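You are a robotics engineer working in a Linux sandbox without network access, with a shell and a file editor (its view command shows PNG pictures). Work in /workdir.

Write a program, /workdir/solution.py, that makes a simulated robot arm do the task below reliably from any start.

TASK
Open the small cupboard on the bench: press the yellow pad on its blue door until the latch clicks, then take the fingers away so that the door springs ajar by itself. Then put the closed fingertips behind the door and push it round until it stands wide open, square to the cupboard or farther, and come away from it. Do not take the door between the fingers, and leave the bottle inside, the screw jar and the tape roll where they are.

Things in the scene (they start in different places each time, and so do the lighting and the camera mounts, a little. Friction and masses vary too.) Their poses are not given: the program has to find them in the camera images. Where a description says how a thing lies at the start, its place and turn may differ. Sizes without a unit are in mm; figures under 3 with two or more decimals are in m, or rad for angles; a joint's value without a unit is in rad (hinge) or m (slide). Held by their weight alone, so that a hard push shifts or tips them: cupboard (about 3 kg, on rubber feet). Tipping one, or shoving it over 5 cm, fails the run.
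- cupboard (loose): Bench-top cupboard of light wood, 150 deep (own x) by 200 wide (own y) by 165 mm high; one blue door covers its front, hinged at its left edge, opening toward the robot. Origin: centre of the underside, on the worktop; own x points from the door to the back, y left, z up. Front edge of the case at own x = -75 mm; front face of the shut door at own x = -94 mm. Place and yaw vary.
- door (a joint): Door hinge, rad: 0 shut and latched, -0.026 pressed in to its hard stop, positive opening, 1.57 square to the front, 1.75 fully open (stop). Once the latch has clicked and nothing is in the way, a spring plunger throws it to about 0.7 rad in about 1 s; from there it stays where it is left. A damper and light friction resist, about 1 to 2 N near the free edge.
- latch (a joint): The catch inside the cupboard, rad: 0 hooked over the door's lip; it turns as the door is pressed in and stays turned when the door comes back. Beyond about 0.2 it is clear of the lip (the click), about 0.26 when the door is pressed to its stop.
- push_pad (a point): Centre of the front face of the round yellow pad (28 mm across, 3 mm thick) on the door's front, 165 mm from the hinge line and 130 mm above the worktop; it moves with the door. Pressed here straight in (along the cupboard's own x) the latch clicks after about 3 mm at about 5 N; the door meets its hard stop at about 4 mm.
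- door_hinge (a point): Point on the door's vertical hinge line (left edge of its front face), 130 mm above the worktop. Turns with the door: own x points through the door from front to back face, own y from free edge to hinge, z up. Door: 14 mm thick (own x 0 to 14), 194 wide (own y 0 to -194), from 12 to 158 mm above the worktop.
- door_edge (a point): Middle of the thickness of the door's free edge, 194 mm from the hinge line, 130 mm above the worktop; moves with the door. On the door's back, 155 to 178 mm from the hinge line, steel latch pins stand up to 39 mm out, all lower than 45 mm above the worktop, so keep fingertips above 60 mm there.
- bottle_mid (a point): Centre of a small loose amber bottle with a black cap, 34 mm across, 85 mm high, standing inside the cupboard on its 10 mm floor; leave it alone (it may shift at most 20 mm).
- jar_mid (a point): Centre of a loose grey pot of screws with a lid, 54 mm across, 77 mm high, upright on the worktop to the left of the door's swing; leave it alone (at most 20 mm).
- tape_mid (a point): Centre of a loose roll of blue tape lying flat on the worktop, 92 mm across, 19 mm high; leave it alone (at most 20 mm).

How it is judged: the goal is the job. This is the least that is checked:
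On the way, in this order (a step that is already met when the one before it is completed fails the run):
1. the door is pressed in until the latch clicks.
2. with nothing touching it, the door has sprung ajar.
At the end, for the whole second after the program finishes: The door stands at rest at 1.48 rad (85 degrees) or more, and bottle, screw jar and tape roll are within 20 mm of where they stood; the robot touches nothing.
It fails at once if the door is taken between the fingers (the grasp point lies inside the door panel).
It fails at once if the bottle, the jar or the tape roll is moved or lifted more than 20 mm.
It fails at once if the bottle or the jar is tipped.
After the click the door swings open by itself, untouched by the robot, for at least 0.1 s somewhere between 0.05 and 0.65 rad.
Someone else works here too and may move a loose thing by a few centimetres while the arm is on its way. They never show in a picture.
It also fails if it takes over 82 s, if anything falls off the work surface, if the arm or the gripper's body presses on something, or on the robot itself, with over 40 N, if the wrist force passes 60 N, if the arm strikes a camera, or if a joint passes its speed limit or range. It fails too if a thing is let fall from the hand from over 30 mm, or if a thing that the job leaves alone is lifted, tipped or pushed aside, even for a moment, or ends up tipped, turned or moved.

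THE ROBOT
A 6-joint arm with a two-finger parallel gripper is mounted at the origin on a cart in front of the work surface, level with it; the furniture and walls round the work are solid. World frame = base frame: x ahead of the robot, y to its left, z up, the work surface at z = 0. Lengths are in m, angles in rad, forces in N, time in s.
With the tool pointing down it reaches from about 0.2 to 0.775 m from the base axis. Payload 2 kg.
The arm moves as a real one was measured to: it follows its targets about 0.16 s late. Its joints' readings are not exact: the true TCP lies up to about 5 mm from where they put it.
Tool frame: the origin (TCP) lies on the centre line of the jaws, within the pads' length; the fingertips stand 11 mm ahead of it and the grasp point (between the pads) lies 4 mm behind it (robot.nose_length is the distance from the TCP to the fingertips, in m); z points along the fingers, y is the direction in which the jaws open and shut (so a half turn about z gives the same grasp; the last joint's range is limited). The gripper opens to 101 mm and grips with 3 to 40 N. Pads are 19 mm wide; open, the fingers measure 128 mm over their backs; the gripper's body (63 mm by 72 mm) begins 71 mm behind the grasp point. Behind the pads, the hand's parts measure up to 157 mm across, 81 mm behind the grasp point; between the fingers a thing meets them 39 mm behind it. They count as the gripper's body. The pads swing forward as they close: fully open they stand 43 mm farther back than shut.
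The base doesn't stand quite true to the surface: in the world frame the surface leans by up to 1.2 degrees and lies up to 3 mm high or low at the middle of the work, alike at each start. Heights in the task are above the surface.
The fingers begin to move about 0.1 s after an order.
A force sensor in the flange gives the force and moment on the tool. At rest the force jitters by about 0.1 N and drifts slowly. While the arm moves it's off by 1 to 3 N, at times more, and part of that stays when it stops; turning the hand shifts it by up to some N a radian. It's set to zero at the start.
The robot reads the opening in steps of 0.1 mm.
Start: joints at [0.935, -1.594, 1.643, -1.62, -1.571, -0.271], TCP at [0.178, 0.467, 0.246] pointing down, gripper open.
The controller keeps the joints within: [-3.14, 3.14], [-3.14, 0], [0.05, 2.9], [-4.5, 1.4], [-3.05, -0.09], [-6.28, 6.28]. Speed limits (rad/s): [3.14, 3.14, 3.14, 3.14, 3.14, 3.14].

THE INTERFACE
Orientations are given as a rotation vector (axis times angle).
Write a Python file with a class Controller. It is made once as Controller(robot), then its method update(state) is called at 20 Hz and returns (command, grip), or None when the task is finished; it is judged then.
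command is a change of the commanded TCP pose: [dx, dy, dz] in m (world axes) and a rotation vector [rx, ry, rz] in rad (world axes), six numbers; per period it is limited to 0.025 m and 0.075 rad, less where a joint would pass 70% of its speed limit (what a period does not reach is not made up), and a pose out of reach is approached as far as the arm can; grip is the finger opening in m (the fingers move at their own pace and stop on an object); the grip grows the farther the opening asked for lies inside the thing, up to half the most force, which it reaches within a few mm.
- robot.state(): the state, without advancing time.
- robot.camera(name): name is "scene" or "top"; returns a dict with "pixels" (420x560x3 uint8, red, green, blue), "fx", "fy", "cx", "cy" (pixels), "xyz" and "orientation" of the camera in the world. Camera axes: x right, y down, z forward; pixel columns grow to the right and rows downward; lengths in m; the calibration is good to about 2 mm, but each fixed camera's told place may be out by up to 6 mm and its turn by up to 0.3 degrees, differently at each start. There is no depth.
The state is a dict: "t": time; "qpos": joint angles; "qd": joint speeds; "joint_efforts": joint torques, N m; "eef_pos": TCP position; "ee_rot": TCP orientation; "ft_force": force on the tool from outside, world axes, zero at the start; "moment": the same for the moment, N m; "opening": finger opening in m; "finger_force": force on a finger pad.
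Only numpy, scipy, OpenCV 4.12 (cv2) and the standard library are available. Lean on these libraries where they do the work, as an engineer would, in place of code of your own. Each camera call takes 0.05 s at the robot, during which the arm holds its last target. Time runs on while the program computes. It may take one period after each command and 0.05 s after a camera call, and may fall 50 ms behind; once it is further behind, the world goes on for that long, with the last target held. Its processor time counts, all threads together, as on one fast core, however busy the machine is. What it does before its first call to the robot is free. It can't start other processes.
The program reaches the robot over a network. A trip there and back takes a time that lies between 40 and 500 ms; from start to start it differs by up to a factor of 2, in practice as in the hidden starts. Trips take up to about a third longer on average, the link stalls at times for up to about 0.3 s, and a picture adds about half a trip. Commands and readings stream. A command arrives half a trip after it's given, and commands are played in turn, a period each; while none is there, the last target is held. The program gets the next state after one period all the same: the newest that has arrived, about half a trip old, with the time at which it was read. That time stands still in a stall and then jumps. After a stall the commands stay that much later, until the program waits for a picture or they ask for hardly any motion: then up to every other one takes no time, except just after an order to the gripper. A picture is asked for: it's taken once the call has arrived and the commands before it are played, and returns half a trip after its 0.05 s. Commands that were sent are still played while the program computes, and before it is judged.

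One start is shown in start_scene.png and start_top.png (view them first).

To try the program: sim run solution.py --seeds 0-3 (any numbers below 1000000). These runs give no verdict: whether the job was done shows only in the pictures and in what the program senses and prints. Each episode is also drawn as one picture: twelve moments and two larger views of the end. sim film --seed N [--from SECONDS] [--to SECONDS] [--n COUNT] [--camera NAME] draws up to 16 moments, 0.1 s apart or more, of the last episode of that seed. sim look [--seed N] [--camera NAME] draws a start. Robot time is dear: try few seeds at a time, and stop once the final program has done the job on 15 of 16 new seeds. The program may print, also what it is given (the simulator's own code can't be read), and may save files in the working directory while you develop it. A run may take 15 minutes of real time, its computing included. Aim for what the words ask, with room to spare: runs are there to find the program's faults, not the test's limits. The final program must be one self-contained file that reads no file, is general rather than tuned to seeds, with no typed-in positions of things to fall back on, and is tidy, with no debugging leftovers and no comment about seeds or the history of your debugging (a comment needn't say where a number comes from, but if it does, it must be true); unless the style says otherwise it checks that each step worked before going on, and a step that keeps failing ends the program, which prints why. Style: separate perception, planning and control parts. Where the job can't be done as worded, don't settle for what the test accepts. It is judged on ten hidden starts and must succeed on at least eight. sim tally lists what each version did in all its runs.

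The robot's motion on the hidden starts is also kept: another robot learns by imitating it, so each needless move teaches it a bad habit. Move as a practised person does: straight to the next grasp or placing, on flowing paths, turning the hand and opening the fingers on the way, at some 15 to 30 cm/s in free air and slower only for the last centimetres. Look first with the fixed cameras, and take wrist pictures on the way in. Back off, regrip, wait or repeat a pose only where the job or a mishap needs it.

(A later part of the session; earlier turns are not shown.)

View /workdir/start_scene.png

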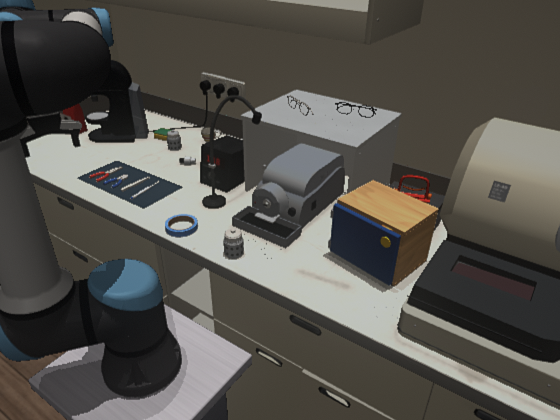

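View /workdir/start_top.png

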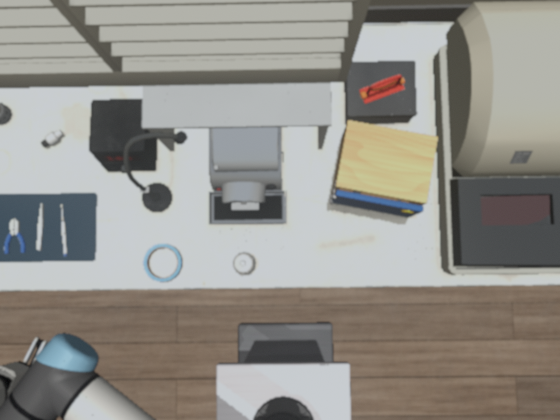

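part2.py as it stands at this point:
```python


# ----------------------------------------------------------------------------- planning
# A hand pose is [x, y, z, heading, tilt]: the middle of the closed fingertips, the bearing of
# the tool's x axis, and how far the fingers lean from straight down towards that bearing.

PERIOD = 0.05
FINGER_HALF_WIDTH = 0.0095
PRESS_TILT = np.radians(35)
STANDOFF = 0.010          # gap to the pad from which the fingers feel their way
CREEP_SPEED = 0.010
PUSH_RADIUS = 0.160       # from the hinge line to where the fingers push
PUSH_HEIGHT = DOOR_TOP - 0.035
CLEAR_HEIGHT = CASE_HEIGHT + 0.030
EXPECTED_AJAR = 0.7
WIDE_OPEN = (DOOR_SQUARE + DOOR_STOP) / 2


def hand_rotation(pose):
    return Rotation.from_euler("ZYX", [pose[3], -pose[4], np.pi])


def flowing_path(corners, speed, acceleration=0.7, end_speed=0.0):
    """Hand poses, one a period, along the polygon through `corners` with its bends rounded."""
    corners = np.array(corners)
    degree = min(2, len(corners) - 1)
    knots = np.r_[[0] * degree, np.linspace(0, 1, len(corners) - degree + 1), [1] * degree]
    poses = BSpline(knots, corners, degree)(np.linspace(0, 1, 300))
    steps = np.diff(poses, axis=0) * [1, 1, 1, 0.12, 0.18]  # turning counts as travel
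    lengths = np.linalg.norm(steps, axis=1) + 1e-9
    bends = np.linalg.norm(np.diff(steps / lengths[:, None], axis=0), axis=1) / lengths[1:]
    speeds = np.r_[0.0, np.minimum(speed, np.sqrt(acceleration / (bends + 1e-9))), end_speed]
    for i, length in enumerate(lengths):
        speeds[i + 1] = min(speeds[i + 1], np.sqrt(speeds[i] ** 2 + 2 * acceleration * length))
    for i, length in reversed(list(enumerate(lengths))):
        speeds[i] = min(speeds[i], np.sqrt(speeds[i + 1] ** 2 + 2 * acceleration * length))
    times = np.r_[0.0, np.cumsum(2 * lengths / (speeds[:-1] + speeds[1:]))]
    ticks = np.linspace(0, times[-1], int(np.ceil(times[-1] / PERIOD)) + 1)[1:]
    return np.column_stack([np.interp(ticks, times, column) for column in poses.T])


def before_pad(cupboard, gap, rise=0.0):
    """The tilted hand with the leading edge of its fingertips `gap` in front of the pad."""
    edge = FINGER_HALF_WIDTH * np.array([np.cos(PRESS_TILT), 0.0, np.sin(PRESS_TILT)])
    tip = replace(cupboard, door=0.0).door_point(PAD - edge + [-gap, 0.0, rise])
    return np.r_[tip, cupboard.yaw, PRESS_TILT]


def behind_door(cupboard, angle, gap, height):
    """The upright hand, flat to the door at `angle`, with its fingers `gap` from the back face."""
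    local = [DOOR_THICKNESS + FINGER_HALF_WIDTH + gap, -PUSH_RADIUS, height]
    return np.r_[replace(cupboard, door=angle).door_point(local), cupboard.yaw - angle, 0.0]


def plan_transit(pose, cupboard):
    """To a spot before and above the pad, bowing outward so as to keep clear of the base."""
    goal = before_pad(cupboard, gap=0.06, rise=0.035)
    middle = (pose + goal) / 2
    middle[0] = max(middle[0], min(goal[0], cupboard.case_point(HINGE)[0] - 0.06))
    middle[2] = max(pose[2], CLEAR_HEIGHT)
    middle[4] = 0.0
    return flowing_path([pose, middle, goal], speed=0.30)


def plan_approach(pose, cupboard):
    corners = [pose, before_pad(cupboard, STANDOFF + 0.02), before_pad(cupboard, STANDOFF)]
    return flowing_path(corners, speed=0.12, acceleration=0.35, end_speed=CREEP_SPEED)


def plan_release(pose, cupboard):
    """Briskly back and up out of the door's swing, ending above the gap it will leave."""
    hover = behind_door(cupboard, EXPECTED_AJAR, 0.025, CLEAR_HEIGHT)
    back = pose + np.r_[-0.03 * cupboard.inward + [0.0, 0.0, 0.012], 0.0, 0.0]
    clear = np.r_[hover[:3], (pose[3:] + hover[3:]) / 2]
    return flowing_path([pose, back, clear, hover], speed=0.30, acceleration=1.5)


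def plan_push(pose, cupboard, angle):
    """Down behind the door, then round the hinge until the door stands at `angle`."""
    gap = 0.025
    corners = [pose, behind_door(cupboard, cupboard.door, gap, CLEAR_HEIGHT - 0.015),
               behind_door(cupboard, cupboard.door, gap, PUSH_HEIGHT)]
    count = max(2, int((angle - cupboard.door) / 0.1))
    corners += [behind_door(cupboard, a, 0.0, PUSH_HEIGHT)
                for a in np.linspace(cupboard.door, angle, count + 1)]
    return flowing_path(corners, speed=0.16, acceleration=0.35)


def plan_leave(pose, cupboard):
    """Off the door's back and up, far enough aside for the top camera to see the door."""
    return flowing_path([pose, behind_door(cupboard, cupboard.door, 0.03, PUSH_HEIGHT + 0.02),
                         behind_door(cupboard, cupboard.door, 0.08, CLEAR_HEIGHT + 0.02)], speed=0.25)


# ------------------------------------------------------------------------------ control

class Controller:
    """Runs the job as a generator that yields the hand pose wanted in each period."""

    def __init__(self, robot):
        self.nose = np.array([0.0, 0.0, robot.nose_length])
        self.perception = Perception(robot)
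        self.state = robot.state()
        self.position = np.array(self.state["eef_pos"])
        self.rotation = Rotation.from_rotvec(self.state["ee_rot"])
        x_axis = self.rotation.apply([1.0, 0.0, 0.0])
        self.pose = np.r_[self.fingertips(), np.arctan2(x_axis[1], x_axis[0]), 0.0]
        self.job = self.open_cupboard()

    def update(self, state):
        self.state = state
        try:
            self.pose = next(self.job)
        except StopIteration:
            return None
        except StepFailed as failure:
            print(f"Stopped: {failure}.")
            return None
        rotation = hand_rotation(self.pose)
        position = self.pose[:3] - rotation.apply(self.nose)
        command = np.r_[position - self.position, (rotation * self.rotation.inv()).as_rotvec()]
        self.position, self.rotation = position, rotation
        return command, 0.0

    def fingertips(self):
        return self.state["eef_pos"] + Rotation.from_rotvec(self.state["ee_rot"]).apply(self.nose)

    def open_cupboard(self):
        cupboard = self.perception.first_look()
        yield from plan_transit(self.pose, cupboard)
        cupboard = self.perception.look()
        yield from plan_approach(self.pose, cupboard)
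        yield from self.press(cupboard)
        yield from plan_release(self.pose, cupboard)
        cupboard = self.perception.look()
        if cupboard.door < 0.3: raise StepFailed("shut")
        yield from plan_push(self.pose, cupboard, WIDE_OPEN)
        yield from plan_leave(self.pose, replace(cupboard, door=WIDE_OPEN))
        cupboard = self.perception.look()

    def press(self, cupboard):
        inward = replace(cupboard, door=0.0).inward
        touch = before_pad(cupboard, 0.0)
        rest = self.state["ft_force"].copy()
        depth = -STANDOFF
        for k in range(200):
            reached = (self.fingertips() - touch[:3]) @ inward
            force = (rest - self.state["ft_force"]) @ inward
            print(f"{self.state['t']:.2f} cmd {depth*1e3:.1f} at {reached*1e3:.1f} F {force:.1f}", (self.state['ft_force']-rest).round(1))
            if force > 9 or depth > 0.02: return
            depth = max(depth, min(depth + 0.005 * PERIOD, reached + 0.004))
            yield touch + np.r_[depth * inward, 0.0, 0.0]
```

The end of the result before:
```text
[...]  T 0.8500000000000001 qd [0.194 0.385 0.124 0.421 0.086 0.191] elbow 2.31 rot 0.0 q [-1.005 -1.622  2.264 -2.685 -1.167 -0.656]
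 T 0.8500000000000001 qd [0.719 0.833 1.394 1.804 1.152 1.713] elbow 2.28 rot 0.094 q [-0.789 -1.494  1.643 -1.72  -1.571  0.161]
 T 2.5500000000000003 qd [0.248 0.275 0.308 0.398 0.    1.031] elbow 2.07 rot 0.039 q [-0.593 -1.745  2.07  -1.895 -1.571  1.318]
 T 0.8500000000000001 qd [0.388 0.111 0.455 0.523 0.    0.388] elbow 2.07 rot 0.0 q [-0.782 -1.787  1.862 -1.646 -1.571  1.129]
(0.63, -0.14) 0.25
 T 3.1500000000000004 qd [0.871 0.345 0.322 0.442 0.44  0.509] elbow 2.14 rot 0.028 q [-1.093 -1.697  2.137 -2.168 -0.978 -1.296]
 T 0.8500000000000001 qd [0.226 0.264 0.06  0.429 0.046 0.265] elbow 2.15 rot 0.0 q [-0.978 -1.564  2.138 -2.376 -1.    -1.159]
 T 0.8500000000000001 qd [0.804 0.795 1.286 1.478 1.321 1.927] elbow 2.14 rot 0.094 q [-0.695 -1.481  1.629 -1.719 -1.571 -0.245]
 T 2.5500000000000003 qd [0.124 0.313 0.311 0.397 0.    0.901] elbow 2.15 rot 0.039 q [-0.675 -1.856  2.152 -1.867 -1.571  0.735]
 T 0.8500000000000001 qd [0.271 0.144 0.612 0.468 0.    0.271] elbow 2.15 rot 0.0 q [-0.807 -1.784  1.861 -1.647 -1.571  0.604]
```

```bash
cd /workdir; sed -i 's/np.radians(35)/np.radians(22)/; s/\[1, 1, 1, 0.12, 0.18\]/[1, 1, 1, 0.22, 0.22]/' part2.py; python3 kin.py | sed -n 9,14p; sed 's/^STANDOFF = 0.010/STANDOFF = 0.016/' part2.py > p2.tmp; cat part1.py p2.tmp hook.py > dev.py; sim run dev.py --seeds 0
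```

```text
(0.5, -0.14) -0.25
 T 2.9000000000000004 qd [1.093 0.466 0.416 0.418 0.258 0.481] elbow 2.39 rot 0.033 q [-1.17  -2.308  2.386 -1.889 -1.268 -0.883]
 T 0.8500000000000001 qd [0.304 0.446 0.11  0.585 0.081 0.305] elbow 2.42 rot 0.0 q [-1.007 -2.088  2.412 -2.18  -1.31  -0.72 ]
 T 0.9500000000000001 qd [0.648 0.564 0.694 0.863 0.669 1.545] elbow 2.41 rot 0.065 q [-0.812 -1.932  2.014 -1.653 -1.571  0.138]
 T 2.95 qd [0.348 0.258 0.356 0.436 0.    0.933] elbow 2.33 rot 0.029 q [-0.477 -2.196  2.327 -1.701 -1.571  1.434]
 T 0.8500000000000001 qd [0.687 0.173 0.476 0.578 0.    0.687] elbow 2.33 rot 0.0 q [-0.811 -2.255  2.111 -1.427 -1.571  1.099]
seed 0: ran (18.24 s, 0.19 s of it while the program computed)
  peaks (forces smoothed over 0.04 s; joint_speed as a share of its limit): {'wrist_N': 22.39, 'joint_speed': 0.42}
  printed:
    fit top (array([ 0.5447, -0.2045,  0.    ]), np.float64(-0.219), 'door', np.float64(-0.001)) sup 0.97
    fit scene (array([ 0.546 , -0.2067,  0.    ]), np.float64(-0.224), 'door', np.float64(-0.001)) sup 0.98
    fit top (array([ 0.5446, -0.2045,  0.    ]), np.float64(-0.219), 'door', np.float64(-0.002)) sup 1.0
    5.76 cmd -16.0 at -49.1 F 0.0 [0. 0. 0.]
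    5.80 cmd -16.0 at -46.3 F -0.2 [ 0.3  0.4 -0.1]
    5.86 cmd -16.0 at -42.0 F -0.3 [ 0.3  0.  -0.3]
    5.91 cmd -16.0 at -38.0 F -0.4 [ 0.4 -0.1 -0.1]
    5.96 cmd -16.0 at -33.9 F -0.6 [ 0.8  0.5 -0.1]
    6.00 cmd -16.0 at -30.7 F -1.0 [ 1.3  1.3 -0. ]
    6.04 cmd -16.0 at -27.6 F -0.7 [ 0.8  0.2 -0.2]
    6.11 cmd -16.0 at -23.3 F -0.2 [ 0.4  0.7 -0.4]
    6.15 cmd -16.0 at -21.1 F -0.3 [ 0.4  0.6 -0.1]
    6.21 cmd -16.0 at -18.8 F -0.2 [ 0.2 -0.1 -0.4]
    6.26 cmd -15.8 at -17.6 F 0.1 [-0.1  0.1 -0.6]
    6.28 cmd -15.5 at -17.2 F 0.4 [-0.4  0.4 -0.8]
    6.35 cmd -15.2 at -16.5 F -0.1 [ 0.2  0.7 -0.2]
    6.41 cmd -15.0 at -16.3 F -0.2 [ 0.3  0.6 -0.5]
    6.46 cmd -14.8 at -16.1 F -0.1 [ 0.2  0.5 -0.5]
    6.51 cmd -14.5 at -16.1 F 0.2 [-0.1  0.4 -0.3]
    6.54 cmd -14.2 at -16.0 F 0.1 [ 0.1  0.6 -0.3]
    6.58 cmd -14.0 at -16.0 F -0.1 [ 0.3  0.6 -0.2]
    6.66 cmd -13.7 at -16.0 F 0.0 [ 0.1  0.8 -0.2]
    6.70 cmd -13.5 at -15.9 F -0.1 [ 0.3  0.7 -0.3]
    6.76 cmd -13.2 at -15.8 F 0.2 [-0.   0.7 -0.2]
    6.80 cmd -13.0 at -15.6 F 0.3 [-0.2  0.7 -0.3]
    6.86 cmd -12.7 at -15.4 F 0.4 [-0.3  0.7 -0.5]
    6.90 cmd -12.5 at -15.2 F 0.5 [-0.4  0.6  0.1]
    6.96 cmd -12.2 at -14.9 F 0.4 [-0.3  0.7 -0.4]
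    7.01 cmd -12.0 at -14.7 F 0.3 [-0.2  0.5 -0.3]
    7.05 cmd -11.7 at -14.5 F 0.2 [-0.1  0.3 -0.3]
    7.11 cmd -11.5 at -14.2 F 0.6 [-0.4  1.  -0.5]
    7.16 cmd -11.2 at -13.9 F 0.3 [-0.1  1.   0. ]
    7.20 cmd -11.0 at -13.7 F 0.3 [-0.1  1.  -0.5]
    7.26 cmd -10.7 at -13.4 F 0.3 [-0.1  0.8 -0.7]
    7.31 cmd -10.5 at -13.2 F -0.2 [ 0.3  0.6 -0.7]
    7.36 cmd -10.2 at -12.9 F -0.1 [ 0.2  0.4 -0.6]
    7.41 cmd -10.0 at -12.7 F 0.2 [-0.1  0.5 -0.4]
    7.44 cmd -9.7 at -12.5 F 0.2 [-0.1  0.6 -0.8]
    7.51 cmd -9.5 at -12.2 F 0.0 [ 0.1  0.8 -0.8]
    7.56 cmd -9.2 at -11.9 F -0.4 [ 0.5  0.6 -0.6]
    7.61 cmd -9.0 at -11.7 F -0.2 [ 0.4  0.7 -0.7]
    7.66 cmd -8.7 at -11.4 F -0.2 [ 0.4  0.8 -0.7]
    7.69 cmd -8.5 at -11.2 F -0.4 [ 0.6  1.  -0.6]
    7.76 cmd -8.2 at -10.9 F -0.2 [ 0.5  1.  -0.7]
    7.81 cmd -8.0 at -10.7 F -0.4 [ 0.6  0.8 -0.9]
    7.86 cmd -7.7 at -10.4 F -0.4 [ 0.6  0.6 -0.4]
    7.91 cmd -7.5 at -10.2 F -0.2 [ 0.4  0.9 -0.4]
    7.96 cmd -7.2 at -9.9 F -0.1 [ 0.2  0.6 -0.6]
    8.01 cmd -7.0 at -9.7 F -0.1 [ 0.2  0.5 -0.5]
    8.06 cmd -6.7 at -9.4 F -0.3 [ 0.5  0.8 -0.7]
    8.11 cmd -6.5 at -9.2 F -0.4 [ 0.6  0.7 -0.5]
    8.14 cmd -6.2 at -9.0 F -0.1 [ 0.2  0.6 -0.2]
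    8.19 cmd -6.0 at -8.7 F -0.2 [ 0.4  0.8 -0.2]
    8.26 cmd -5.7 at -8.4 F -0.4 [ 0.5  0.5 -0.3]
    8.31 cmd -5.5 at -8.2 F 0.2 [-0.1  0.4 -0.1]
    8.35 cmd -5.2 at -8.0 F 0.3 [-0.2  0.1  0.2]
    8.41 cmd -5.0 at -7.7 F 0.3 [-0.2  0.3 -0.2]
    8.46 cmd -4.7 at -7.4 F 0.1 [-0.   0.6 -0.1]
    8.51 cmd -4.5 at -7.2 F 0.1 [ 0.1  0.9 -0.4]
    8.56 cmd -4.2 at -6.9 F -0.1 [ 0.2  0.6 -0.2]
    8.61 cmd -4.0 at -6.7 F 0.1 [-0.   0.2 -0.6]
    8.65 cmd -3.7 at -6.5 F -0.1 [ 0.1 -0.  -0.7]
    8.70 cmd -3.5 at -6.2 F 0.0 [ 0.   0.4 -0.4]
    8.76 cmd -3.2 at -5.9 F -0.3 [ 0.5  0.8 -0.4]
    8.80 cmd -3.0 at -5.7 F -0.2 [ 0.3  0.5 -0.5]
    8.86 cmd -2.7 at -5.4 F 0.1 [-0.   0.5 -0.8]
    8.91 cmd -2.5 at -5.2 F 0.1 [-0.   0.3 -0.3]
    8.96 cmd -2.2 at -4.9 F 0.0 [ 0.   0.2 -0.4]
    9.01 cmd -2.0 at -4.7 F 0.2 [-0.2  0.4 -0.2]
    9.05 cmd -1.7 at -4.5 F 0.4 [-0.4 -0.  -0.5]
    9.09 cmd -1.5 at -4.2 F 0.6 [-0.6  0.2 -0.3]
    9.14 cmd -1.2 at -4.0 F 0.2 [-0.1  0.5 -0.2]
    9.21 cmd -1.0 at -3.7 F 0.4 [-0.5 -0.  -0.6]
    9.25 cmd -0.7 at -3.5 F 0.3 [-0.2  0.4 -0.1]
    9.31 cmd -0.5 at -3.2 F 0.1 [-0.1 -0.  -0.3]
    9.35 cmd -0.2 at -3.0 F 0.3 [-0.2  0.5 -0.3]
    9.41 cmd 0.0 at -2.7 F 1.8 [-1.6  1.   0.5]
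    9.45 cmd 0.3 at -2.5 F 1.7 [-1.6  0.9  0.3]
    9.45 cmd 0.5 at -2.5 F 1.7 [-1.6  0.9  0.3]
    9.56 cmd 0.8 at -2.0 F 1.4 [-1.2  0.9  0.1]
    9.61 cmd 1.0 at -1.7 F 1.3 [-1.2  0.5  0.4]
    9.65 cmd 1.3 at -1.5 F 1.5 [-1.5  0.2  0.4]
    9.71 cmd 1.5 at -1.3 F 1.9 [-1.8  0.6  0. ]
    9.76 cmd 1.8 at -1.0 F 2.4 [-2.3  0.6  0.6]
    9.81 cmd 2.0 at -0.8 F 3.5 [-3.4  0.8  1.3]
    9.83 cmd 2.3 at -0.7 F 3.9 [-3.7  1.2  1.7]
    9.90 cmd 2.5 at -0.5 F 5.3 [-5.   1.9  2.2]
    9.96 cmd 2.8 at -0.2 F 5.4 [-5.1  1.5  2.6]
    10.00 cmd 3.0 at 0.0 F 5.3 [-5.1  1.7  2.4]
    10.05 cmd 3.3 at 0.2 F 5.7 [-5.4  1.9  2.2]
    10.11 cmd 3.5 at 0.5 F 5.7 [-5.4  2.1  2.7]
    10.15 cmd 3.8 at 0.7 F 5.3 [-5.   2.3  2.3]
    10.21 cmd 4.0 at 1.0 F 5.6 [-5.3  2.1  2.2]
    10.25 cmd 4.3 at 1.2 F 5.7 [-5.4  2.   2.6]
    10.29 cmd 4.5 at 1.5 F 5.1 [-4.9  1.5  2.3]
    10.36 cmd 4.8 at 1.8 F 5.1 [-4.9  1.5  2.5]
    10.41 cmd 5.0 at 2.0 F 7.1 [-6.7  2.6  3.2]
    10.46 cmd 5.3 at 2.2 F 9.4 [-8.9  3.5  4.8]
    fit top (array([ 0.5456, -0.2049,  0.    ]), np.float64(-0.211), 'door', np.float64(0.625)) sup 0.89
    fit top (array([ 0.5455, -0.2047,  0.    ]), np.float64(-0.214), 'door', np.float64(1.684)) sup 0.89
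    data/r1799213858740.pkl corr [ 0.0005 -0.0009 -0.    ]
seed 0 drawn, picture: /workdir/pics/film_13_0.png
1 run
```

View /workdir/pics/film_13_0.png

```bash
cd /workdir; sim film --seed 0 --from 10.4 --to 12 --n 16 --camera top; cat > lg.py <<'E'
import pickle,sys,glob,numpy as np,cv2
np.set_printoptions(precision=1,suppress=True)
f=sys.argv[1] if sys.argv[1]!='-' else sorted(glob.glob('data/r*'))[-1]
d=pickle.load(open(f,'rb'));a,b=float(sys.argv[2]),float(sys.argv[3])
for st,pose,pos in d['log']:
    if a<=st['t']<=b: print('%.2f'%st['t'],pos*1e3,st['eef_pos']*1e3,st['ft_force'],'%.1f'%(st['opening']*1e3))
print([(n,t) for n,t,_ in d['shots']])
cv2.imwrite('z.png',np.hstack([cv2.resize(c['pixels'][90:350,240:480,::-1],None,fx=2,fy=2) for n,_,c in d['shots'][2:]]))
E
python3 lg.py - 10.3 18
```

View /workdir/z.png

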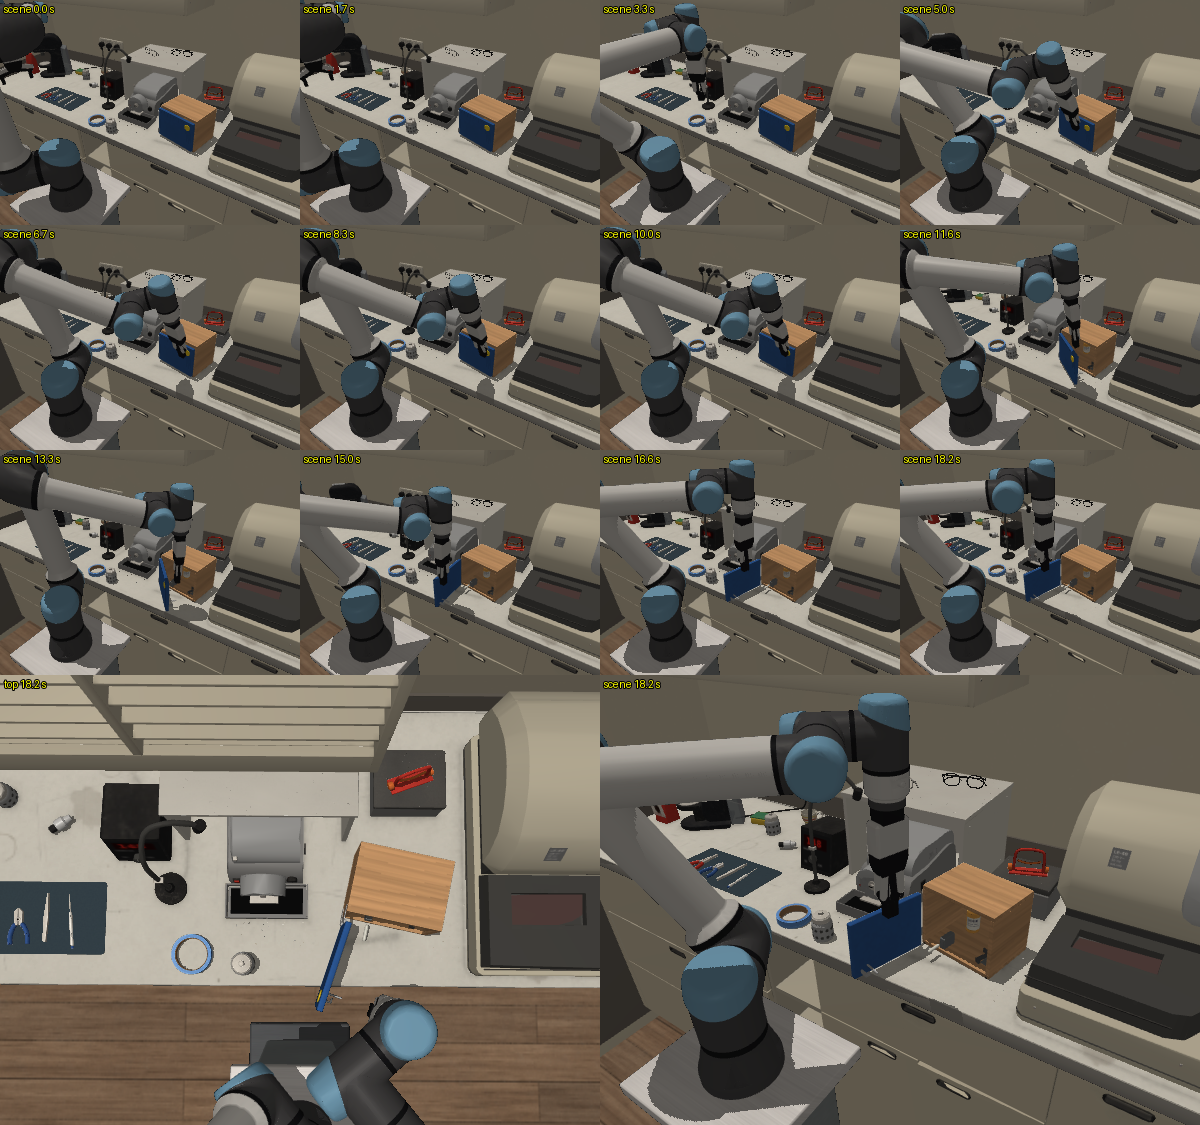

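```text
picture: /workdir/pics/part_0_0.png
10.36 [ 427.9 -248.9  136.6] [ 424.7 -248.3  136.5] [-1.7 -3.7  4.6] 0.0
10.41 [ 428.1 -249.   136.6] [ 425.  -248.3  136.5] [-3.5 -2.6  5.3] 0.0
10.46 [ 426.5 -248.6  137.3] [ 425.1 -248.4  136.4] [-5.7 -1.7  7. ] 0.0
10.50 [ 421.9 -247.5  139.5] [ 425.2 -248.4  136.4] [-7.9 -0.6  8.7] 0.0
10.53 [ 414.7 -245.6  143.6] [ 425.3 -248.5  136.4] [-9.7  0.   9.7] 0.0
10.59 [ 406.1 -242.9  150. ] [ 425.5 -248.5  136.4] [-13.    1.5  12.2] 0.0
10.66 [ 398.4 -239.9  157.9] [ 425.6 -248.6  136.3] [-15.5   1.8  13.7] 0.0
10.71 [ 392.7 -237.1  165.8] [ 425.9 -248.7  136.4] [-13.5   0.2  11.7] 0.0
10.76 [ 388.5 -234.6  173.6] [ 426.1 -248.8  136.4] [-14.5  -0.1  12.4] 0.0
10.81 [ 385.2 -232.2  181.1] [ 426.4 -248.9  136.4] [-14.5  -0.4  12.2] 0.0
10.83 [ 382.7 -230.3  187.4] [ 426.5 -249.   136.4] [-14.6  -0.5  12.1] 0.0
10.91 [ 380.7 -228.8  192.6] [ 426.8 -249.1  136.4] [-13.5  -0.9  11.5] 0.0
10.95 [ 379.1 -227.6  196.7] [ 426.6 -249.1  136.5] [-9.7 -2.4  7.8] 0.0
11.00 [ 378.  -226.7  199.9] [ 425.7 -248.7  137.1] [ 3.3 -5.3 -0.6] -0.0
11.05 [ 377.2 -226.1  202.3] [ 423.  -247.8  138.6] [ 5.3 -4.9  0.5] -0.0
11.10 [ 376.8 -225.8  204. ] [ 418.2 -246.4  141.5] [ 3.9 -6.7 -0.3] -0.0
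11.16 [ 376.5 -225.6  205.2] [ 410.9 -244.2  146.9] [ 2.  -4.1 -0.5] -0.0
11.21 [ 376.5 -225.6  205.7] [ 404.6 -242.   153.1] [ 2.4 -3.7 -0.2] -0.0
11.26 [ 376.5 -225.7  205.9] [ 398.8 -239.6  160. ] [ 2.3 -6.4  1.5] -0.0
11.31 [ 376.6 -225.8  206. ] [ 393.8 -237.1  167.1] [ 2.8 -6.7  1.6] -0.0
11.36 [ 376.6 -225.9  206. ] [ 389.8 -234.7  174.3] [ 2.9 -6.5  1.4] -0.0
11.40 [ 377.  -226.2  205.4] [ 387.  -232.9  179.7] [ 3.5 -6.5  0.3] -0.0
12.08 [ 377.4 -226.4  204.9] [ 376.7 -225.9  205.9] [ 2.7 -8.  -0.6] -0.0
12.12 [ 378.2 -227.   203.8] [ 376.7 -225.9  205.9] [ 2.9 -8.2 -0.5] -0.0
12.17 [ 379.4 -227.9  202. ] [ 376.7 -225.9  205.9] [ 2.6 -8.  -0.7] -0.0
12.23 [ 380.8 -228.9  199.4] [ 376.7 -225.9  206. ] [ 2.7 -7.7 -0.6] -0.0
12.28 [ 382.4 -230.1  196. ] [ 376.6 -225.9  206. ] [ 2.6 -8.  -0.7] -0.0
12.33 [ 384.1 -231.4  191.7] [ 376.6 -225.9  206. ] [ 2.7 -7.6 -0.4] -0.0
12.38 [ 385.6 -232.5  186.4] [ 376.6 -225.8  206. ] [ 2.5 -7.5 -0.5] -0.0
12.42 [ 386.8 -233.4  180.5] [ 376.6 -225.9  206. ] [ 2.4 -7.8 -0.9] -0.0
12.48 [ 387.7 -234.   174.2] [ 376.7 -225.9  205.9] [ 2.6 -7.6 -0.2] -0.0
12.52 [ 388.1 -234.4  167.2] [ 376.8 -225.9  205.8] [ 2.7 -7.5 -0.7] -0.0
12.58 [ 388.2 -234.4  159.9] [ 377.1 -226.2  205.4] [ 2.7 -7.4 -0.3] -0.0
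12.62 [ 388.  -234.1  153.3] [ 377.5 -226.5  204.9] [ 2.3 -7.5 -0.1] -0.0
12.68 [ 387.4 -233.5  147.6] [ 378.3 -227.1  203.7] [ 2.  -8.1 -0.1] -0.0
12.72 [ 386.6 -232.6  142.9] [ 379.1 -227.7  202.4] [ 2.2 -7.6  0.7] -0.0
12.76 [ 385.5 -231.4  139.2] [ 379.9 -228.3  201. ] [ 2.  -7.4  0.9] -0.0
12.83 [ 384.2 -229.9  136.6] [ 381.9 -229.8  196.6] [ 1.7 -7.6  1.2] -0.0
12.88 [ 382.7 -228.3  135. ] [ 383.5 -230.9  192.7] [ 1.8 -7.2  0.8] -0.0
12.93 [ 380.9 -226.4  134.1] [ 384.6 -231.8  188.8] [ 3.  -8.5  0.1] -0.0
12.97 [ 378.8 -224.   134. ] [ 385.9 -232.7  183.5] [ 3.7 -8.3  1.1] -0.0
13.03 [ 376.1 -221.1  134. ] [ 386.8 -233.5  177.6] [ 3.1 -9.   0.4] -0.0
13.08 [ 373.3 -218.1  134. ] [ 387.6 -234.   170. ] [ 4.1 -7.5  0.8] -0.0
13.13 [ 370.5 -215.3  134. ] [ 387.8 -234.1  163.4] [ 2.8 -8.   0.7] -0.0
13.18 [ 367.9 -212.7  134. ] [ 387.7 -233.9  157. ] [ 2.8 -7.3  0.4] -0.0
13.23 [ 365.3 -210.2  134. ] [ 387.3 -233.4  151.4] [ 2.9 -7.6 -0.6] -0.0
13.28 [ 362.6 -207.7  134. ] [ 386.6 -232.6  146.4] [ 2.6 -8.1 -1. ] -0.0
13.33 [ 359.6 -204.8  134. ] [ 385.6 -231.6  142.4] [ 2.6 -7.6 -0.3] -0.0
13.38 [ 356.4 -201.4  134. ] [ 384.5 -230.4  139.3] [ 3.2 -7.7 -0.8] -0.0
13.43 [ 353.3 -198.   134. ] [ 383.2 -228.9  137.2] [ 2.3 -7.3  0.3] -0.0
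13.47 [ 350.3 -194.4  134. ] [ 381.9 -227.5  135.9] [ 2.3 -7.6  0.1] -0.0
13.53 [ 347.3 -190.8  134. ] [ 379.6 -225.   134.9] [ 2.9 -6.7 -0.9] -0.0
13.58 [ 344.5 -187.1  134. ] [ 377.3 -222.5  134.5] [ 3.3 -8.1 -0.2] -0.0
13.63 [ 341.8 -183.3  134. ] [ 374.8 -219.8  134.2] [ 2.4 -8.1 -0.9] -0.0
13.68 [ 339.2 -179.4  134. ] [ 372.3 -217.1  134.1] [ 3.6 -7.6  0. ] -0.0
13.73 [ 336.7 -175.5  134. ] [ 369.7 -214.5  134.1] [ 2.7 -7.5  0.1] -0.0
13.78 [ 334.3 -171.5  134. ] [ 367.  -212.   134.1] [ 2.7 -8.1  0.7] -0.0
13.83 [ 332.  -167.4  134. ] [ 364.3 -209.3  134.1] [ 1.8 -9.4 -0.2] 0.0
13.88 [ 329.9 -163.2  134. ] [ 361.4 -206.5  134.1] [ 1.9 -9.5 -0.9] 0.0
13.92 [ 327.9 -159.   134. ] [ 359.4 -204.4  134.1] [  1.8 -10.2  -1. ] 0.0
13.98 [ 326.  -154.8  134. ] [ 355.3 -200.1  134. ] [ 2.  -9.1  1. ] -0.0
14.02 [ 324.2 -150.4  134. ] [ 353.3 -197.8  134. ] [ 1.9 -9.2 -0.5] -0.0
14.07 [ 322.6 -146.1  134. ] [ 349.9 -193.7  134. ] [ 3.2 -8.5  0.4] -0.0
14.13 [ 321.  -141.7  134. ] [ 346.6 -189.4  134.1] [ 2.4 -8.9 -1. ] 0.0
14.18 [ 319.6 -137.2  134. ] [ 343.8 -185.7  134.1] [ 2.3 -8.8 -0.3] 0.0
14.23 [ 318.4 -132.7  134. ] [ 341.1 -181.9  134.1] [ 2.  -9.2 -0.9] 0.0
14.28 [ 317.3 -128.2  134. ] [ 339.  -178.7  134.1] [  2.6 -10.1  -0.9] 0.0
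14.32 [ 316.2 -123.6  134. ] [ 336.6 -174.7  134.1] [ 2.6 -9.  -1. ] 0.0
14.38 [ 315.4 -119.1  134. ] [ 333.8 -170.   134.1] [  2.6 -10.8  -0.3] 0.0
14.43 [ 314.6 -114.4  134. ] [ 331.6 -165.9  134.1] [ 2.1 -9.3 -1.9] 0.0
14.48 [ 314.  -109.8  134. ] [ 329.5 -161.8  134.1] [ 1.7 -9.2  0.2] 0.0
14.53 [ 313.6 -105.2  134. ] [ 327.9 -158.3  134.1] [ 2.2 -9.3  0.3] 0.0
14.57 [ 313.2 -100.5  134. ] [ 326.  -154.   134.1] [  1.9 -10.2   0.1] 0.0
14.63 [313.  -95.9 134. ] [ 324.  -148.9  134.1] [  1.7 -10.5  -0.9] 0.0
14.68 [313.  -91.2 134. ] [ 322.7 -145.3  134.1] [ 1.6 -9.8 -0.6] 0.0
14.72 [313.1 -86.6 134. ] [ 321.4 -141.6  134.1] [  1.2 -10.8  -0.2] 0.0
14.78 [313.3 -82.3 134. ] [ 319.8 -136.4  134.1] [  1.7 -10.4   1.1] 0.0
14.82 [313.6 -78.5 134. ] [ 318.6 -132.   134.1] [-0.1 -9.8 -0. ] 0.0
14.88 [313.8 -75.3 134. ] [ 317.3 -126.7  134.1] [  0.4 -11.4  -1.4] 0.0
14.93 [314.1 -72.5 134. ] [ 316.5 -122.9  134.1] [  0.7 -11.2  -1.1] 0.0
14.98 [314.3 -70.3 134. ] [ 315.5 -117.5  134.1] [ -0.5 -10.1  -1. ] 0.0
15.03 [314.4 -68.5 134. ] [ 314.8 -112.9  134.1] [ -0.  -11.1  -0.2] 0.0
15.06 [314.6 -67.4 134. ] [ 314.5 -110.6  134.1] [ -0.2 -10.1   0.6] 0.0
15.12 [314.6 -66.8 134. ] [ 314.  -105.2  134.1] [-0.1 -9.9  0.1] 0.0
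15.16 [314.7 -66.2 134. ] [ 313.7 -101.4  134.1] [-1.1 -9.9 -0.4] 0.0
15.22 [314.5 -66.9 134.5] [313.4 -95.2 134.1] [-0.  -9.8 -0.1] 0.0
15.28 [313.8 -69.  136. ] [313.4 -89.9 134. ] [ -0.2 -10.   -0.4] 0.0
15.32 [312.8 -72.3 138.6] [313.5 -86.3 134. ] [-1.8 -9.9 -1.1] 0.0
15.38 [311.4 -76.7 142.5] [313.6 -81.7 134. ] [ -1.  -11.2   0. ] 0.0
15.43 [309.7 -82.3 147.7] [313.8 -78.2 134. ] [ -0.6 -10.4  -0.4] 0.0
15.47 [307.7 -88.7 154.5] [314.  -75.6 134. ] [ -1.3 -10.3  -0.1] 0.0
15.53 [305.4 -96.1 162.7] [314.2 -72.6 134. ] [ -1.6 -10.4  -0.5] 0.0
15.57 [ 303.  -103.9  172.1] [314.3 -71.1 134. ] [ -0.7 -10.4  -0.2] 0.0
15.63 [ 300.7 -111.4  181.7] [314.5 -69.  134. ] [-0.7 -9.9 -0.2] 0.0
15.68 [ 298.4 -118.7  191.5] [314.6 -67.9 134. ] [-0.5 -9.5 -0.5] 0.0
15.72 [ 296.4 -125.2  200.6] [314.5 -67.5 134.1] [-0.8 -9.1  0. ] 0.0
15.78 [ 294.7 -130.6  208.3] [314.3 -67.8 134.7] [-0.9 -8.6 -0.8] -0.0
15.82 [ 293.3 -135.   214.6] [314.  -68.6 135.5] [-1.4 -8.9 -0.6] -0.0
15.88 [ 292.3 -138.4  219.6] [312.9 -71.7 138.2] [-0.7 -8.3 -1.1] -0.0
15.93 [ 291.6 -140.8  223.1] [312.  -74.7 140.8] [-0.7 -8.1 -2.2] -0.0
15.97 [ 291.1 -142.2  225.2] [310.9 -78.4 144.4] [-1.2 -8.  -1.7] -0.0
16.02 [ 291.  -142.7  226. ] [309.  -84.9 150.8] [ -1.  -10.   -0.9] -0.0
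16.07 [ 291.  -142.7  226. ] [307.5 -90.2 156.6] [-0.5 -9.6 -0.6] -0.0
[('top', 0.425), ('scene', 1.1417), ('top', 4.9), ('top', 12.0333), ('top', 16.6917)]
```

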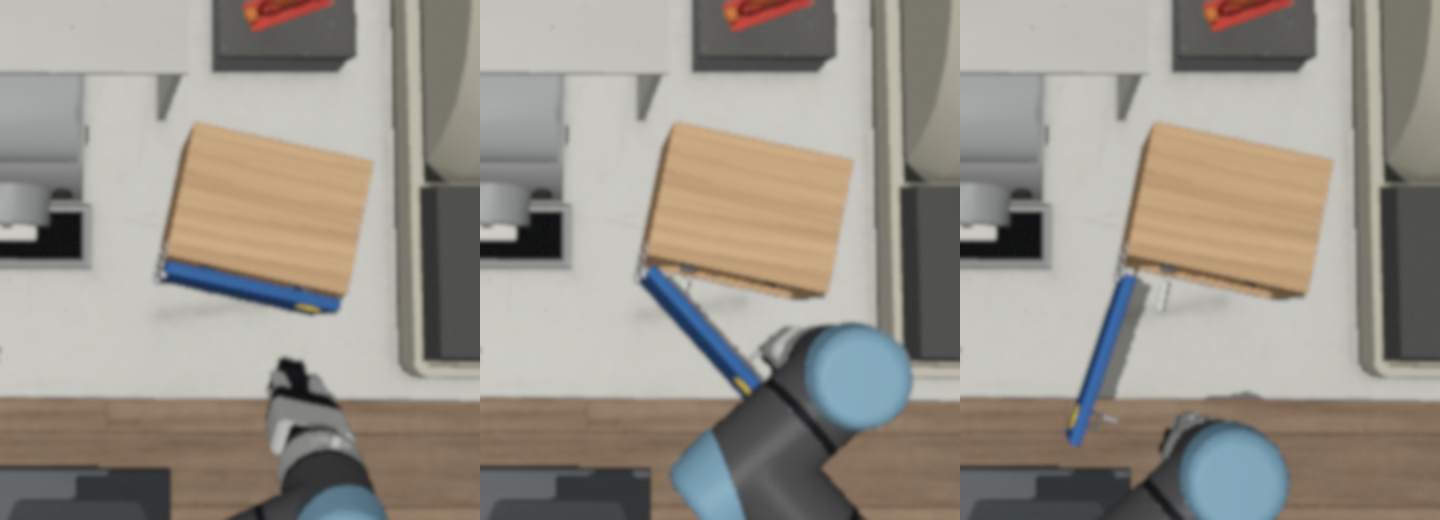

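View /workdir/pics/part_0_0.png

```bash
cd /workdir; python3 lg.py - 4.0 6.3
```

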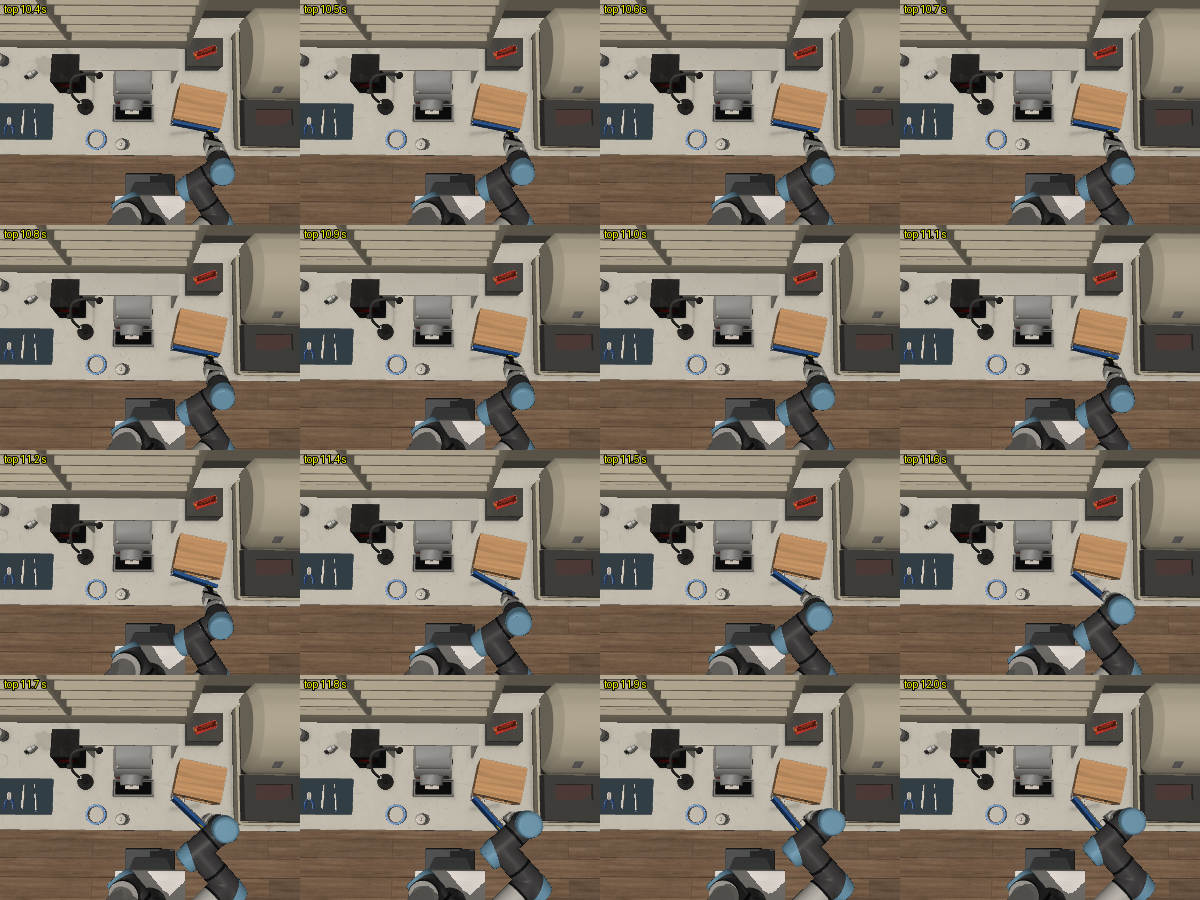

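```text
4.03 [ 364.6 -222.8  174.2] [357.8 -84.1 200.3] [ 2.4 -2.7  2.1] -0.0
4.09 [ 364.5 -228.1  173.1] [359.4 -99.5 197.7] [ 3.9 -4.   1.6] -0.0
4.14 [ 364.5 -231.8  172.3] [ 360.6 -112.6  195.4] [ 3.6 -5.5  0.4] -0.0
4.19 [ 364.5 -233.5  171.9] [ 361.6 -125.7  193.1] [ 4.8 -5.2  1.6] -0.0
4.24 [ 364.5 -234.8  171.6] [ 362.5 -138.8  190.7] [ 4.1 -4.6  2.4] -0.0
4.29 [ 364.7 -234.9  171.3] [ 363.3 -151.9  188.3] [ 3.2 -3.6  1.6] -0.0
4.96 [ 365.4 -235.   170.3] [ 364.5 -234.5  171.7] [ 3.5 -4.3  1.5] -0.0
5.01 [ 366.4 -235.3  168.7] [ 364.5 -234.7  171.7] [ 3.5 -4.6  1.4] -0.0
5.04 [ 368.  -235.6  166.5] [ 364.5 -234.7  171.6] [ 3.2 -4.8  1.5] -0.0
5.11 [ 370.  -236.1  163.7] [ 364.5 -234.8  171.6] [ 3.3 -4.6  1.7] -0.0
5.14 [ 372.6 -236.6  160.4] [ 364.5 -234.8  171.6] [ 3.3 -4.5  1.3] -0.0
5.21 [ 375.7 -237.3  156.5] [ 364.5 -234.8  171.6] [ 3.4 -4.5  1.4] -0.0
5.26 [ 379.4 -238.2  152.4] [ 364.5 -234.8  171.6] [ 3.4 -4.6  1.7] -0.0
5.29 [ 383.4 -239.   148.4] [ 364.5 -234.8  171.6] [ 3.3 -4.5  1.8] -0.0
5.35 [ 387.6 -240.   144.8] [ 364.5 -234.8  171.6] [ 3.4 -4.2  2.1] -0.0
5.41 [ 392.  -240.9  141.7] [ 364.7 -234.9  171.3] [ 3.1 -4.2  1.6] -0.0
5.46 [ 396.  -241.8  139.4] [ 365.1 -235.   170.7] [ 3.  -5.   2.1] -0.0
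5.49 [ 399.6 -242.6  137.9] [ 365.5 -235.1  170.2] [ 3.4 -5.   2.3] -0.0
5.56 [ 402.6 -243.3  137.1] [ 366.8 -235.4  168.4] [ 3.4 -4.6  2.7] -0.0
5.61 [ 405.  -243.8  136.7] [ 368.1 -235.7  166.6] [ 3.2 -4.2  2.4] -0.0
5.64 [ 406.5 -244.2  136.6] [ 369.3 -236.   165.1] [ 2.5 -4.7  2.1] -0.0
5.71 [ 407.4 -244.4  136.6] [ 372.2 -236.7  161.3] [ 3.8 -5.8  2.8] -0.0
5.76 [ 407.4 -244.4  136.6] [ 375.  -237.4  157.9] [ 3.2 -5.2  2.2] -0.0
5.80 [ 407.4 -244.4  136.6] [ 377.7 -238.   154.8] [ 3.5 -4.8  2.1] -0.0
5.86 [ 407.4 -244.4  136.6] [ 382.  -238.9  150.5] [ 3.5 -5.2  1.9] -0.0
5.91 [ 407.4 -244.4  136.6] [ 385.9 -239.8  147. ] [ 3.6 -5.3  2.1] -0.0
5.96 [ 407.4 -244.4  136.6] [ 389.8 -240.6  144. ] [ 4.  -4.7  2. ] -0.0
6.00 [ 407.4 -244.4  136.6] [ 393.  -241.3  141.9] [ 4.5 -3.9  2.1] -0.0
6.04 [ 407.4 -244.4  136.6] [ 396.1 -241.9  140.2] [ 4.  -5.   1.9] -0.0
6.11 [ 407.4 -244.4  136.6] [ 400.3 -242.8  138.4] [ 3.6 -4.5  1.7] -0.0
6.15 [ 407.4 -244.4  136.6] [ 402.4 -243.3  137.7] [ 3.6 -4.6  2. ] -0.0
6.21 [ 407.6 -244.4  136.6] [ 404.7 -243.8  137.1] [ 3.4 -5.3  1.8] -0.0
6.26 [ 407.9 -244.5  136.6] [ 405.9 -244.   136.9] [ 3.1 -5.1  1.6] -0.0
6.28 [ 408.1 -244.5  136.6] [ 406.2 -244.1  136.8] [ 2.9 -4.8  1.4] -0.0
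[('top', 0.425), ('scene', 1.1417), ('top', 4.9), ('top', 12.0333), ('top', 16.6917)]
```

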